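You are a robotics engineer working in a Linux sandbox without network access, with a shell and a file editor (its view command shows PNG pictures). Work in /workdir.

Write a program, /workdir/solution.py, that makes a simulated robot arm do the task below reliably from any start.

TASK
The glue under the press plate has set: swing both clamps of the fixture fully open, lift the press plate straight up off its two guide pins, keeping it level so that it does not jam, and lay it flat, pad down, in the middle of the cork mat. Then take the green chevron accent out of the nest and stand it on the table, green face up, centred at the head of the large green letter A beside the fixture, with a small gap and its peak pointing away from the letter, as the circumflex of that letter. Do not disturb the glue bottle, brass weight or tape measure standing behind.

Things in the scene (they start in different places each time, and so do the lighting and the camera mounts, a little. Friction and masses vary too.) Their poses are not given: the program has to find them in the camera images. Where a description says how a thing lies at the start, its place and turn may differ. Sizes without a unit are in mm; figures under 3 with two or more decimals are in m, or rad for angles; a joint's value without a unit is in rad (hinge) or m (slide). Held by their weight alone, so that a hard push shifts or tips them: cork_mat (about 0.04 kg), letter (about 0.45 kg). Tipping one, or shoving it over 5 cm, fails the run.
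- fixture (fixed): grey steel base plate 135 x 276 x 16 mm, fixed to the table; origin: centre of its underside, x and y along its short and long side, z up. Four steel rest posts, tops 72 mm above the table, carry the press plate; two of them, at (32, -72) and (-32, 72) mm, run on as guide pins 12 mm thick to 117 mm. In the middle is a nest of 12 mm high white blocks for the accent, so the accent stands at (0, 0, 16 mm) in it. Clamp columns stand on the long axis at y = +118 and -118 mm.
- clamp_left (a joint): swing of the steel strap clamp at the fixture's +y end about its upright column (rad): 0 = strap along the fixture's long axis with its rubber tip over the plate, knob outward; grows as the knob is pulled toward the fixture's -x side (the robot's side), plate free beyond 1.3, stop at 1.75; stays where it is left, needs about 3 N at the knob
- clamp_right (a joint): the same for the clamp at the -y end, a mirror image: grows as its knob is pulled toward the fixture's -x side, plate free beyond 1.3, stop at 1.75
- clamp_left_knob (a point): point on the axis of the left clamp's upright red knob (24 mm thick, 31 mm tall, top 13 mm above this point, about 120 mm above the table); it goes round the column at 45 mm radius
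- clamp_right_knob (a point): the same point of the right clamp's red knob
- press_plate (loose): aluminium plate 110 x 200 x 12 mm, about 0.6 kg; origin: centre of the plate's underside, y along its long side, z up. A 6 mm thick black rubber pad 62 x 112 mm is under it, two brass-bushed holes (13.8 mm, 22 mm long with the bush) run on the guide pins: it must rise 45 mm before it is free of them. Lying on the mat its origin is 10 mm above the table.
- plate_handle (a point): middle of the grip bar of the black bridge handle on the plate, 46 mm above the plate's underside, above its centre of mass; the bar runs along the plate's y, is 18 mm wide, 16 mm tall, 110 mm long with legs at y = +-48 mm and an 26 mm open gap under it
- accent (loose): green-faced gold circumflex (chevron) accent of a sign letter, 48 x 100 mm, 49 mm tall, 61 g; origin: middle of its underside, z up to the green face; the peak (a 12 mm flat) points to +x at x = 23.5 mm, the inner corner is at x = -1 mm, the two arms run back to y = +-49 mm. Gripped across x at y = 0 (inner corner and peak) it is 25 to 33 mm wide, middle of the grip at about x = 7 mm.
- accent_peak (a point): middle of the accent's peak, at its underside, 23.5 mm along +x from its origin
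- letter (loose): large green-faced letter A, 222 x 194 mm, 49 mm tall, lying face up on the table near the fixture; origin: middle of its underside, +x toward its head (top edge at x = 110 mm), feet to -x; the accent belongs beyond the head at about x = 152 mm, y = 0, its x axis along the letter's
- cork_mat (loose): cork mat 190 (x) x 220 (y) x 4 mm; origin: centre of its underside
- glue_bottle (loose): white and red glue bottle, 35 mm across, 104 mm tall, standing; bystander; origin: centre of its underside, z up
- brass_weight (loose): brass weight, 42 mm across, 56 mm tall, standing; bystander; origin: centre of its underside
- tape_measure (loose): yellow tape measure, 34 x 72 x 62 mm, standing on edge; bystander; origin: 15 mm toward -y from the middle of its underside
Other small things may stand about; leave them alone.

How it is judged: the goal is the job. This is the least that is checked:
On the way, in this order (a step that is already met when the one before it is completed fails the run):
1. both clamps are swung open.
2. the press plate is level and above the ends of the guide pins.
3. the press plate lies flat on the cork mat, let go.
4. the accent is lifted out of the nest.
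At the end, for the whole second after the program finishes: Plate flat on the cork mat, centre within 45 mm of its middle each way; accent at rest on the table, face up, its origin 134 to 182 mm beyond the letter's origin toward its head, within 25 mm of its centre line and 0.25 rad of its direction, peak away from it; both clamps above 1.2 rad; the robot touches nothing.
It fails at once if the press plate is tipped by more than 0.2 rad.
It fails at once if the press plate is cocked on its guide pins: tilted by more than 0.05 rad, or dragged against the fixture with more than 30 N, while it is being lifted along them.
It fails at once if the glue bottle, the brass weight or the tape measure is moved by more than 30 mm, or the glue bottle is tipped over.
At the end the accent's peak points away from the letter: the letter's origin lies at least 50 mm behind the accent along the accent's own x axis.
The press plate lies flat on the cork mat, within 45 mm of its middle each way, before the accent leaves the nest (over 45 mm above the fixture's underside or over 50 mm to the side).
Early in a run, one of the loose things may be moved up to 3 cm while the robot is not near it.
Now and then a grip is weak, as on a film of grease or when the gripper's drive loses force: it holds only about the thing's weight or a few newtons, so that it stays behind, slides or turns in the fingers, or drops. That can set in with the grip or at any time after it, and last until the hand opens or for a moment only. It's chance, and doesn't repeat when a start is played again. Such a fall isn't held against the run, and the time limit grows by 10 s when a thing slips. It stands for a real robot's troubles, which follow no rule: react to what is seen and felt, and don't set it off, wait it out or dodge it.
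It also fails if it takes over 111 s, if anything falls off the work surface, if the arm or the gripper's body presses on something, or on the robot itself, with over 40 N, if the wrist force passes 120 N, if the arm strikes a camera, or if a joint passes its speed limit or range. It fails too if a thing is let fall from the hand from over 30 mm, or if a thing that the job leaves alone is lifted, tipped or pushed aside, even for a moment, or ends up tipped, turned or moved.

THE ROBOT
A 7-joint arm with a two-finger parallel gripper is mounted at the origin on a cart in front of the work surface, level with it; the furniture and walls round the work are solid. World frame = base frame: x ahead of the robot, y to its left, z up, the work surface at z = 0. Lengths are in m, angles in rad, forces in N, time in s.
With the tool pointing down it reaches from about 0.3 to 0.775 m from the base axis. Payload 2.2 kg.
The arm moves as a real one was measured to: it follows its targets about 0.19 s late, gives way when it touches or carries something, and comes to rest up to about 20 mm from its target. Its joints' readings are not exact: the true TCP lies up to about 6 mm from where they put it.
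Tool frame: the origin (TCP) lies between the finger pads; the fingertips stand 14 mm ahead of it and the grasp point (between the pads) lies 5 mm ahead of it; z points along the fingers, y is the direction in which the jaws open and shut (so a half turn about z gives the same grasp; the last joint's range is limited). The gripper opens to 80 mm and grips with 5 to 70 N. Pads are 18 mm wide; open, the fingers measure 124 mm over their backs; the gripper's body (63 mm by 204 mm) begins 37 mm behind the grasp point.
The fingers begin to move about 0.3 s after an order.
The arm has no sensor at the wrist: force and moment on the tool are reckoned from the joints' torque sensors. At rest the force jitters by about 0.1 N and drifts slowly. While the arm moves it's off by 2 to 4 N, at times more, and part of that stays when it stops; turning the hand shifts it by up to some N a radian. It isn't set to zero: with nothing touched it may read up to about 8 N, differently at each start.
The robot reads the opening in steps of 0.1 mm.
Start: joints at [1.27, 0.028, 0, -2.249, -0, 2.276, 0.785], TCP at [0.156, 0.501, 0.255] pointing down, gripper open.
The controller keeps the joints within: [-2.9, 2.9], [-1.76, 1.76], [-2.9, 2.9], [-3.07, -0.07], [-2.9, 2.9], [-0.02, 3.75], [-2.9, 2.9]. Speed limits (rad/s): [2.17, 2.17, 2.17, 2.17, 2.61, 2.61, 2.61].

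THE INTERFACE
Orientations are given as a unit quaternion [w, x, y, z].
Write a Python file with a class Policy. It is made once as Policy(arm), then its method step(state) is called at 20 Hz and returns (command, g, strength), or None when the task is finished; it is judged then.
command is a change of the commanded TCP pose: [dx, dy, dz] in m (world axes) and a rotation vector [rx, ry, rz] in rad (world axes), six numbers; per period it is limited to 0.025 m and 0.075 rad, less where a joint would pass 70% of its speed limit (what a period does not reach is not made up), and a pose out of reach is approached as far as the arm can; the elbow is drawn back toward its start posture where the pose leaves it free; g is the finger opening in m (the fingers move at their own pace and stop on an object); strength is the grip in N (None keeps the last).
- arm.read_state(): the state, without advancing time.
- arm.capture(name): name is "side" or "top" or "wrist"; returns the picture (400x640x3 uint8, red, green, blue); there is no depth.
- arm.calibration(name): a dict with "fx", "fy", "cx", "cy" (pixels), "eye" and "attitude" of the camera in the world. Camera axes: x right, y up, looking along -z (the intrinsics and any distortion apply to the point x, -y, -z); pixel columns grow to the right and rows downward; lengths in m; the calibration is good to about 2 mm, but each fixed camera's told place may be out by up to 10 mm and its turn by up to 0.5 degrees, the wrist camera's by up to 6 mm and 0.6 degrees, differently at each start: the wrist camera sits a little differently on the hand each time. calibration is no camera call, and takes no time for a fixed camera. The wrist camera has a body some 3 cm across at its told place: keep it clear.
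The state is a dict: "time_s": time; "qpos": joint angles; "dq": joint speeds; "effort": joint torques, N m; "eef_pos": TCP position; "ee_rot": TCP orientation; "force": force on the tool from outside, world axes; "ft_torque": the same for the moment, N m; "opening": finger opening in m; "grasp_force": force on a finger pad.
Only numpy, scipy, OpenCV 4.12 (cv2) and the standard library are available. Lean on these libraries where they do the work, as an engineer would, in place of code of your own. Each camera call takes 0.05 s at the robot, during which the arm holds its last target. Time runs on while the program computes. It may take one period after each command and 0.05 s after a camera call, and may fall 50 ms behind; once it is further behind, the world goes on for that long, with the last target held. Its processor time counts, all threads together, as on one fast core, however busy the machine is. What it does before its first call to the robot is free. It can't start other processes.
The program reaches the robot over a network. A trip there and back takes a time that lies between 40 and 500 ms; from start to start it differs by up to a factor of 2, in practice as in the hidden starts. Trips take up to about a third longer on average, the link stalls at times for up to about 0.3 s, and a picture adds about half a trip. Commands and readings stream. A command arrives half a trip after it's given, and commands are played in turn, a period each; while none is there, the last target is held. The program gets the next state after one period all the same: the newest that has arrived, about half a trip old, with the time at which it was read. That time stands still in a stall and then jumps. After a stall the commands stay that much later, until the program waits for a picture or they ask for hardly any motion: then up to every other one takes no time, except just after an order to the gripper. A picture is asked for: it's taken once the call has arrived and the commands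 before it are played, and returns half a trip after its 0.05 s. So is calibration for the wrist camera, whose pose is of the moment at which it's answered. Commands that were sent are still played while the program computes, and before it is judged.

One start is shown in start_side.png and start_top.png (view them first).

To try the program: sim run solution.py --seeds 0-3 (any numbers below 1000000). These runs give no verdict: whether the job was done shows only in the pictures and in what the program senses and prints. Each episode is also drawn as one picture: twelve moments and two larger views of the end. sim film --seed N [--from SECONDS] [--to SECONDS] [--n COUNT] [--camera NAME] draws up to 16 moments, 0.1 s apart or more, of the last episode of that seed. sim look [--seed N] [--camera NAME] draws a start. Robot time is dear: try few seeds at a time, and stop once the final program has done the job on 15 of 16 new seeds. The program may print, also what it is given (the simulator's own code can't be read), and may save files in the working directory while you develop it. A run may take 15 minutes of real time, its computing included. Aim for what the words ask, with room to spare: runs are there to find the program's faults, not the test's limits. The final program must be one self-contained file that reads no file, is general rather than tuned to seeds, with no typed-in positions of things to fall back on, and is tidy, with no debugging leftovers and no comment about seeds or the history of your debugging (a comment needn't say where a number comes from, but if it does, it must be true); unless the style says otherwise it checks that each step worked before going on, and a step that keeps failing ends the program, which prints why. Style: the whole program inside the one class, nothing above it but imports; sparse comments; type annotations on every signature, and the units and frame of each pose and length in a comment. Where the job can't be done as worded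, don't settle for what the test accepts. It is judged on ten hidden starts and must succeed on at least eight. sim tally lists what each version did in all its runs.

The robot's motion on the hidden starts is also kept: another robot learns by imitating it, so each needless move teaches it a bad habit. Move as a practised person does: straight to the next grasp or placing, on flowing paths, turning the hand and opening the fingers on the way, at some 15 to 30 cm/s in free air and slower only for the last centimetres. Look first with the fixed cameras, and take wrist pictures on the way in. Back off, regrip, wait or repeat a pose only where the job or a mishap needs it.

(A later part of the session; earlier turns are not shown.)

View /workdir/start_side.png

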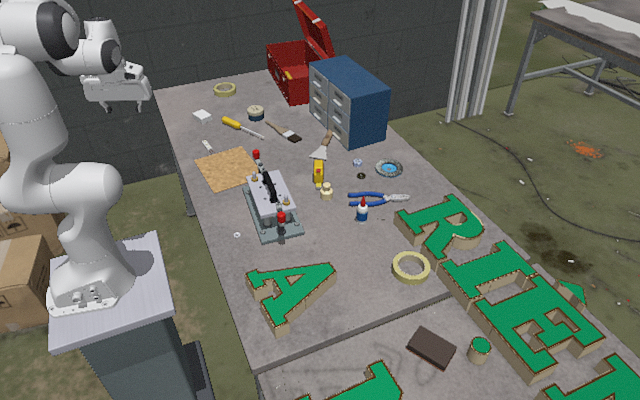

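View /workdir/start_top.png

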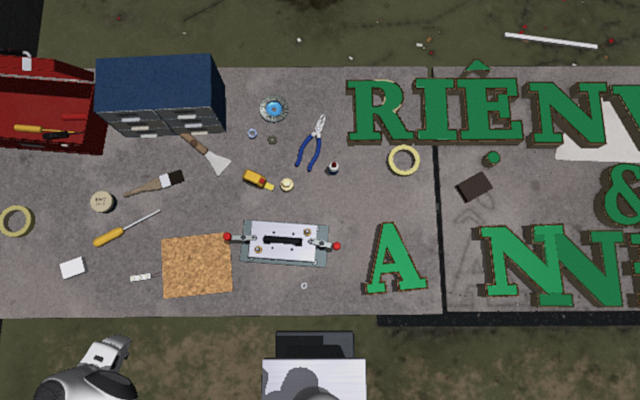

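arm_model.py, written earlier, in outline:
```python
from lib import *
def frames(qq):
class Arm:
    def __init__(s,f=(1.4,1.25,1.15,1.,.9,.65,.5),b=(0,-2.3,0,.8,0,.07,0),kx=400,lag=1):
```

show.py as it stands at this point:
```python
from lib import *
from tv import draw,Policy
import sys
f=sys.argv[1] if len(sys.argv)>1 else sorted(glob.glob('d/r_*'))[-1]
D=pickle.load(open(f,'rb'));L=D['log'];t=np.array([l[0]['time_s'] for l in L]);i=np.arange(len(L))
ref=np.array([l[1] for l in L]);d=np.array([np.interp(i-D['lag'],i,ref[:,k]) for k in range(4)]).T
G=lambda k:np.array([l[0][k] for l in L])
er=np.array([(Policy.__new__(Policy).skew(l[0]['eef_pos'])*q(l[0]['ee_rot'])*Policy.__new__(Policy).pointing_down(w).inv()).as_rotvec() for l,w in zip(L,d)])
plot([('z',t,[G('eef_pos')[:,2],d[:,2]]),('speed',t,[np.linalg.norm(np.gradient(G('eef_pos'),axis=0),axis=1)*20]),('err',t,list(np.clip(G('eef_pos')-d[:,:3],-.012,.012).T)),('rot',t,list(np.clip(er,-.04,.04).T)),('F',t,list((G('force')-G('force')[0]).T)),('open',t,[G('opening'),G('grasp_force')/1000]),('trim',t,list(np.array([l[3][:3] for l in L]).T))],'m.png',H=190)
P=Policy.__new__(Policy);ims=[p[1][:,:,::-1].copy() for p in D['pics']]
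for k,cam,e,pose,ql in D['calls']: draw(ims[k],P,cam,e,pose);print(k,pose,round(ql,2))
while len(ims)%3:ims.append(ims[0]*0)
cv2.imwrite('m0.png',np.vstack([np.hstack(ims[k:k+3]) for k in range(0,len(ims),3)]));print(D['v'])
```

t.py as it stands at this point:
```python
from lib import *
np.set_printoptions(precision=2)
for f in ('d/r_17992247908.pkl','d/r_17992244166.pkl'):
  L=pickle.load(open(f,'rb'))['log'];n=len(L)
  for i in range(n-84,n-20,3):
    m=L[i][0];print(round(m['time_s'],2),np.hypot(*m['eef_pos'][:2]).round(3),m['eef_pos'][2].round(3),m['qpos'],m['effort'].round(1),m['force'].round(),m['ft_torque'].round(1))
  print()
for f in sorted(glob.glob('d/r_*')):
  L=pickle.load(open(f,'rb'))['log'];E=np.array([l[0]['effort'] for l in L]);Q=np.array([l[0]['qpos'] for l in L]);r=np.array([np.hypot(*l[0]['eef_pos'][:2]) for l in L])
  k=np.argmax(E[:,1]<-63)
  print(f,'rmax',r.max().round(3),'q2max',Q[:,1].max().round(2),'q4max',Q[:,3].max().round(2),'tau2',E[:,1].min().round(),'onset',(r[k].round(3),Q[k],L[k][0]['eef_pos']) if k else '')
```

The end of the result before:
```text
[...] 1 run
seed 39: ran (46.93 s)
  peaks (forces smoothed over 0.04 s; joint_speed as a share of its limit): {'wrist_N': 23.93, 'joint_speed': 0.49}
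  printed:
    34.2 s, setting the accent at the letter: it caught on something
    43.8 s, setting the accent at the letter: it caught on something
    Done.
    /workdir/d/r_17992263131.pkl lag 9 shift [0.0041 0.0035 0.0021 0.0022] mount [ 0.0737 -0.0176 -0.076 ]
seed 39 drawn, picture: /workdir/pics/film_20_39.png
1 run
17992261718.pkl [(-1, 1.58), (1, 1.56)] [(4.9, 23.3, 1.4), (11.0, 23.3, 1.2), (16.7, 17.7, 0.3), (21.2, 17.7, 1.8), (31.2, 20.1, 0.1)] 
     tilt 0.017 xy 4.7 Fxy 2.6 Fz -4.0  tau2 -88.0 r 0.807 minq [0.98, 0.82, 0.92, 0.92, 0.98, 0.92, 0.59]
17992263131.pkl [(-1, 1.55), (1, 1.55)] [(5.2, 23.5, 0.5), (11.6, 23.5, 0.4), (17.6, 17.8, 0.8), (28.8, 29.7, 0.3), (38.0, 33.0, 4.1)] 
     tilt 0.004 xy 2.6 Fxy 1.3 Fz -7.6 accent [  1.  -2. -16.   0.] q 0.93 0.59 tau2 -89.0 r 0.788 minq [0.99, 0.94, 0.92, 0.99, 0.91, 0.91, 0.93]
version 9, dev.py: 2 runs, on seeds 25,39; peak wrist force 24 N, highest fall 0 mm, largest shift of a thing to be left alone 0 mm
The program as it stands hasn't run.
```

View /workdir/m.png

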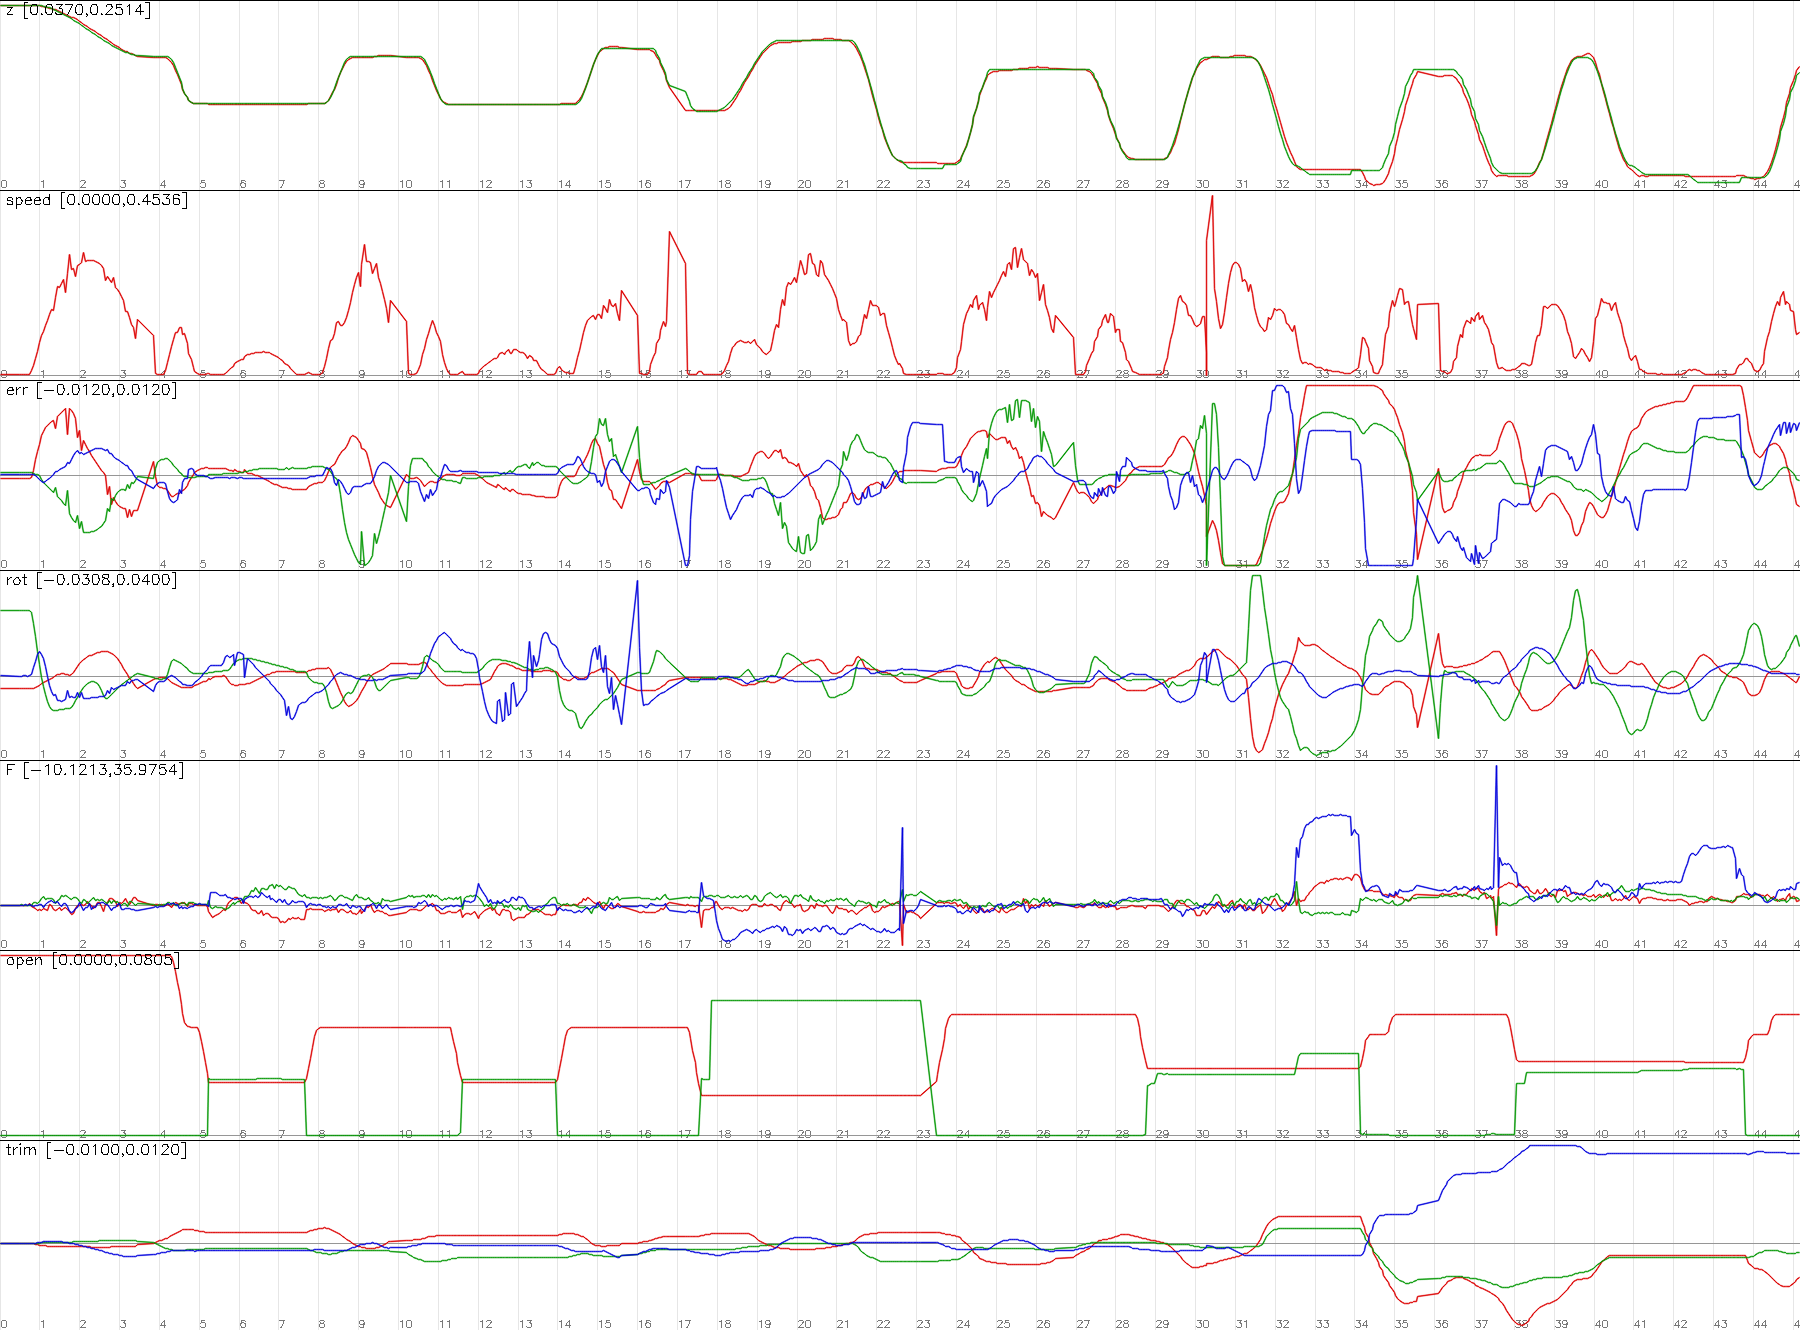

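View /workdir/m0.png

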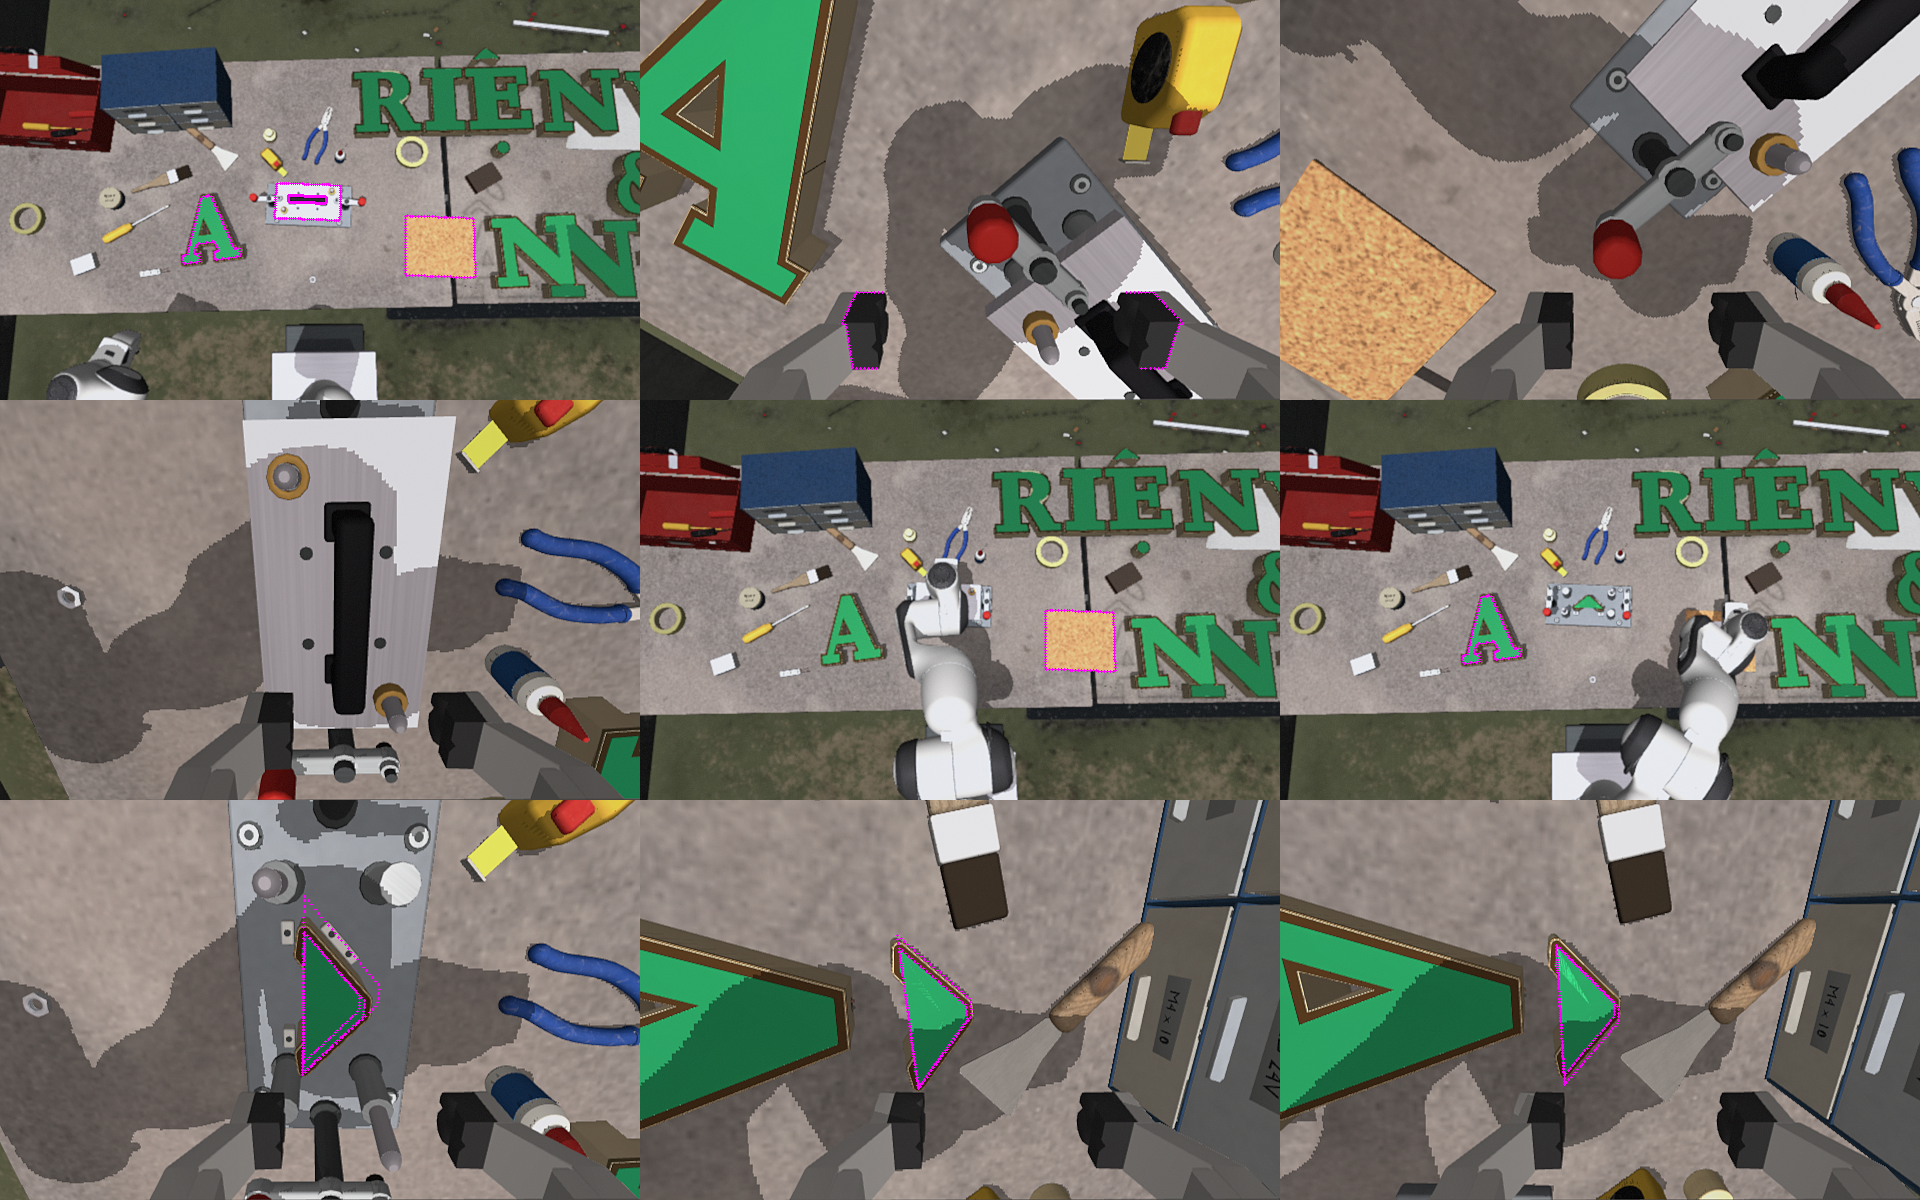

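```bash
cd /workdir; cat > t.py <<'E'
from arm_model import *
np.set_printoptions(precision=2)
S=[]
for f in sorted(glob.glob('d/r_*')):
    L=pickle.load(open(f,'rb'))['log'];S+=[(f,l[0],l[0]['force']-L[0][0]['force']) for l in L]
Q=np.array([s[1]['qpos'] for s in S]);E=np.array([s[1]['effort'] for s in S]);P=np.array([s[1]['eef_pos'] for s in S]);r=np.hypot(P[:,0],P[:,1]);F=np.array([s[2] for s in S])
a=Q[:,1];b=Q[:,1]-Q[:,3];c=b-Q[:,5];A=np.c_[np.sin(a),np.cos(a),np.sin(b),np.cos(b),np.sin(c),np.cos(c)]
ok=(r<.68)&(abs(F[:,2])<3)&(abs(Q[:,2])<.2);X=E-A@np.linalg.lstsq(A[ok],E[ok],rcond=None)[0]
for f in ('d/r_17992263131.pkl','d/r_17992261718.pkl','d/r_17992247908.pkl'):
    I=[i for i,s in enumerate(S) if s[0]==f and r[i]>.72][:100:4]
    for i in I: print(round(S[i][1]['time_s'],2),round(r[i],3),round(P[i,2],3),'sph',round(np.linalg.norm(P[i]-[0,0,.333]),3),Q[i,[1,3,5]],X[i,[1,3,5]].round(1),F[i].round())
    print()
sph=np.linalg.norm(P-[0,0,.333],axis=1);m=(r>.7)&(abs(F[:,2])<5)&(E[:,1]>-85)
im=np.full((500,1800,3),255,np.uint8)
for k,(n,v) in enumerate((('r',r),('sphere',sph),('q2',a),('q4',Q[:,3]))):
    lo,hi=v[m].min(),v[m].max();cv2.putText(im,f'{n} {lo:.3f}..{hi:.3f}',(k*450+10,20),0,.6,(0,0,0))
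    for x,y in zip(v[m],X[m,1]):cv2.circle(im,(int(k*450+20+400*(x-lo)/(hi-lo)),int(400+y*10)),2,(200,0,0),-1)
cv2.imwrite('m.png',im)
E
python3 t.py; python3 show.py d/r_17992261718.pkl >/dev/null; cp m.png m1.png; python3 t.py >/dev/null
```

View /workdir/m.png

View /workdir/m0.png

View /workdir/m1.png

```text
31.28 0.728 0.19 sph 0.741 [ 0.7  -1.4   2.11] [-2.7  1.6  0.1] [-1.  0. -1.]
31.48 0.755 0.187 sph 0.769 [ 0.78 -1.29  2.11] [-2.9 -1.1  3.3] [-1.  1. -1.]
31.68 0.771 0.175 sph 0.787 [ 0.82 -1.28  2.2 ] [-0.2 -4.8  5.7] [-2.  1.  1.]
31.88 0.778 0.15 sph 0.799 [ 0.86 -1.28  2.27] [-0.3 -6.4  6.4] [ 0.  2. -0.]
32.08 0.781 0.12 sph 0.81 [ 0.91 -1.28  2.34] [ 0.1 -6.5  6.8] [ 0.  3. -1.]
32.28 0.782 0.088 sph 0.819 [ 0.96 -1.27  2.4 ] [-6.7 -0.4  8.8] [0. 1. 1.]
32.48 0.788 0.065 sph 0.832 [ 1.03 -1.22  2.43] [-29.1  16.7  14.9] [4. 1. 5.]
32.67 0.796 0.056 sph 0.843 [ 1.07 -1.16  2.42] [-28.7  16.8  15.6] [ 1. -2. 18.]
32.87 0.802 0.056 sph 0.849 [ 1.1  -1.11  2.4 ] [-28.2  16.3  15.6] [ 3. -2. 21.]
33.08 0.806 0.056 sph 0.853 [ 1.12 -1.07  2.38] [-27.7  15.7  15.4] [ 6. -2. 22.]
33.27 0.809 0.056 sph 0.855 [ 1.14 -1.04  2.36] [-27.5  15.4  15.4] [ 6. -2. 23.]
33.48 0.811 0.056 sph 0.857 [ 1.15 -1.02  2.35] [-27.5  15.6  15.2] [ 7. -2. 23.]
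33.68 0.812 0.056 sph 0.858 [ 1.15 -1.    2.34] [-27.6  15.6  14.9] [ 7. -2. 23.]
33.88 0.813 0.056 sph 0.859 [ 1.16 -0.99  2.33] [-27.6  15.5  14.8] [ 7. -3. 23.]
34.08 0.811 0.056 sph 0.857 [ 1.16 -1.    2.33] [-27.6  15.1  14.3] [ 8. -1. 18.]
34.27 0.803 0.044 sph 0.854 [ 1.16 -1.01  2.32] [-28.2  15.1  12.3] [4. 2. 4.]
34.48 0.799 0.037 sph 0.852 [ 1.16 -1.02  2.32] [-27.3  15.2  11.6] [4. 2. 5.]
34.68 0.798 0.038 sph 0.851 [ 1.16 -1.03  2.32] [-27.9  13.9  11.3] [3. 1. 3.]
34.88 0.797 0.056 sph 0.843 [ 1.1  -1.08  2.33] [-28.9  14.4  11.7] [3. 0. 3.]
35.08 0.794 0.093 sph 0.83 [ 1.02 -1.14  2.3 ] [-31.9  16.   13. ] [2. 0. 3.]
35.27 0.79 0.132 sph 0.815 [ 0.93 -1.19  2.27] [-33.8  17.   13.8] [1. 1. 4.]
35.48 0.784 0.163 sph 0.802 [ 0.86 -1.23  2.24] [-34.   16.5  14.5] [3. 2. 4.]
36.14 0.802 0.166 sph 0.819 [ 0.86 -1.27  2.39] [-33.7  12.7  19.4] [3. 3. 4.]
36.33 0.803 0.167 sph 0.82 [ 0.86 -1.26  2.4 ] [-33.8  12.7  19.6] [3. 3. 4.]
36.54 0.805 0.164 sph 0.822 [ 0.88 -1.25  2.39] [-33.7  13.4  19.8] [3. 2. 5.]

33.6 0.722 0.19 sph 0.736 [ 0.68 -1.44  2.12] [-2.2  1.2 -0.3] [-0.  0.  0.]
33.81 0.753 0.188 sph 0.767 [ 0.78 -1.29  2.11] [-1.4 -2.5  2.5] [-0.  1.  2.]
34.01 0.774 0.18 sph 0.789 [ 0.82 -1.27  2.2 ] [-0.1 -5.5  5.7] [-0.  1.  2.]
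34.21 0.782 0.162 sph 0.801 [ 0.85 -1.27  2.28] [ 0.9 -7.4  7.2] [-1.  1.  2.]
34.4 0.785 0.136 sph 0.809 [ 0.89 -1.27  2.33] [ 2.5 -8.1  7.2] [-2.  0.  3.]
34.61 0.788 0.103 sph 0.82 [ 0.95 -1.25  2.39] [-9.  -0.3 10.2] [0. 1. 3.]
34.81 0.795 0.073 sph 0.836 [ 1.03 -1.2   2.42] [-28.4  14.9  15.5] [4. 1. 6.]
35.01 0.805 0.054 sph 0.852 [ 1.1  -1.12  2.44] [-27.   13.6  16. ] [ 4.  1. 12.]
35.21 0.812 0.053 sph 0.858 [ 1.13 -1.07  2.43] [-26.4  13.8  16.5] [ 4. -0. 21.]
35.41 0.815 0.053 sph 0.862 [ 1.15 -1.03  2.4 ] [-26.9  14.1  16.4] [ 4. -2. 21.]
35.61 0.816 0.053 sph 0.862 [ 1.16 -1.    2.37] [-26.7  14.2  15.6] [ 3. -2. 23.]
35.81 0.816 0.053 sph 0.863 [ 1.17 -0.99  2.35] [-26.7  14.4  15.5] [ 3. -3. 23.]
36.01 0.816 0.053 sph 0.863 [ 1.17 -0.98  2.34] [-26.7  14.6  15.3] [ 3. -3. 23.]
36.21 0.816 0.053 sph 0.863 [ 1.18 -0.97  2.34] [-26.9  14.7  15.3] [ 3. -3. 23.]
36.41 0.816 0.053 sph 0.862 [ 1.17 -0.98  2.34] [-27.   14.4  15.1] [ 3. -2. 21.]
36.61 0.811 0.042 sph 0.862 [ 1.18 -0.99  2.35] [-26.4  13.   13.7] [3. 1. 6.]
36.81 0.808 0.037 sph 0.861 [ 1.18 -1.    2.36] [-25.9  13.1  13.5] [ 3.  0. 11.]
37.0 0.807 0.039 sph 0.859 [ 1.17 -1.03  2.38] [-26.2  11.2  13. ] [2. 1. 4.]
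37.21 0.805 0.063 sph 0.849 [ 1.1  -1.09  2.38] [-27.9  11.8  13.8] [3. 2. 4.]
37.41 0.802 0.102 sph 0.834 [ 1.01 -1.15  2.35] [-29.5  12.8  14.8] [3. 2. 6.]
37.61 0.796 0.14 sph 0.819 [ 0.92 -1.2   2.3 ] [-32.9  14.8  15.4] [4. 2. 6.]
37.8 0.791 0.167 sph 0.808 [ 0.86 -1.24  2.28] [-33.3  15.2  16.6] [3. 0. 7.]
38.35 0.808 0.164 sph 0.826 [ 0.88 -1.25  2.43] [-31.7  10.5  20.1] [2. 1. 6.]
38.55 0.81 0.165 sph 0.827 [ 0.88 -1.25  2.43] [-31.8  10.5  20.4] [2. 1. 6.]
38.74 0.812 0.178 sph 0.827 [ 0.87 -1.24  2.41] [-33.   10.1  19.9] [1. 0. 4.]

29.16 0.725 0.19 sph 0.739 [ 0.69 -1.42  2.11] [-1.3  0.5 -0.4] [-0. -0.  1.]
29.36 0.753 0.189 sph 0.766 [ 0.81 -1.23  2.03] [-3.5  1.4 -0.2] [-0. -1. -1.]
29.56 0.776 0.187 sph 0.789 [ 0.93 -1.02  1.93] [-2.2  0.2 -0.6] [-1. -0.  2.]
29.76 0.791 0.172 sph 0.807 [ 1.05 -0.84  1.88] [-8.4  2.9  0.9] [-1. -1.  4.]
29.96 0.797 0.141 sph 0.819 [ 1.12 -0.79  1.9 ] [-18.3   9.4   3.7] [-0. -0.  4.]
30.16 0.801 0.107 sph 0.832 [ 1.19 -0.76  1.95] [-30.7  19.9   7.2] [1. 1. 4.]
30.36 0.804 0.068 sph 0.847 [ 1.28 -0.68  1.98] [-28.8  18.1   6. ] [2. 0. 2.]
30.55 0.807 0.051 sph 0.855 [ 1.35 -0.6   1.98] [-26.8  17.6   6.8] [ 1. -2. 11.]
30.76 0.809 0.05 sph 0.857 [ 1.4  -0.51  1.94] [-27.4  18.6   7.5] [-0. -2. 21.]
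30.96 0.808 0.05 sph 0.856 [ 1.45 -0.43  1.9 ] [-27.3  17.5   7.3] [ 1. -1. 22.]
31.16 0.808 0.05 sph 0.856 [ 1.47 -0.39  1.88] [-27.7  17.8   7.5] [ 2. -3. 25.]
31.36 0.807 0.05 sph 0.855 [ 1.48 -0.37  1.87] [-27.9  16.8   6.9] [ 1. -0. 22.]
31.56 0.805 0.05 sph 0.853 [ 1.46 -0.4   1.87] [-27.9  17.7   6.6] [-1. -1. 22.]
31.76 0.802 0.05 sph 0.851 [ 1.44 -0.43  1.87] [-29.   19.2   6.4] [-3. -1. 21.]
31.96 0.801 0.05 sph 0.85 [ 1.42 -0.47  1.88] [-29.3  18.    5.9] [-2. -1. 13.]
32.16 0.802 0.05 sph 0.851 [ 1.38 -0.56  1.93] [-29.   19.6   6.5] [2. 1. 5.]
32.36 0.801 0.038 sph 0.853 [ 1.36 -0.62  1.98] [-27.1  17.3   4.9] [2. 0. 4.]
32.56 0.801 0.039 sph 0.853 [ 1.34 -0.66  2.01] [-27.   16.6   4.8] [2. 0. 3.]
32.76 0.802 0.058 sph 0.848 [ 1.29 -0.69  1.99] [-27.7  16.4   4.7] [ 2. -0.  3.]
32.96 0.801 0.094 sph 0.836 [ 1.22 -0.73  1.95] [-28.9  17.1   5.2] [1. 0. 5.]
33.16 0.799 0.128 sph 0.824 [ 1.15 -0.76  1.91] [-31.   18.2   5.9] [1. 0. 5.]
```

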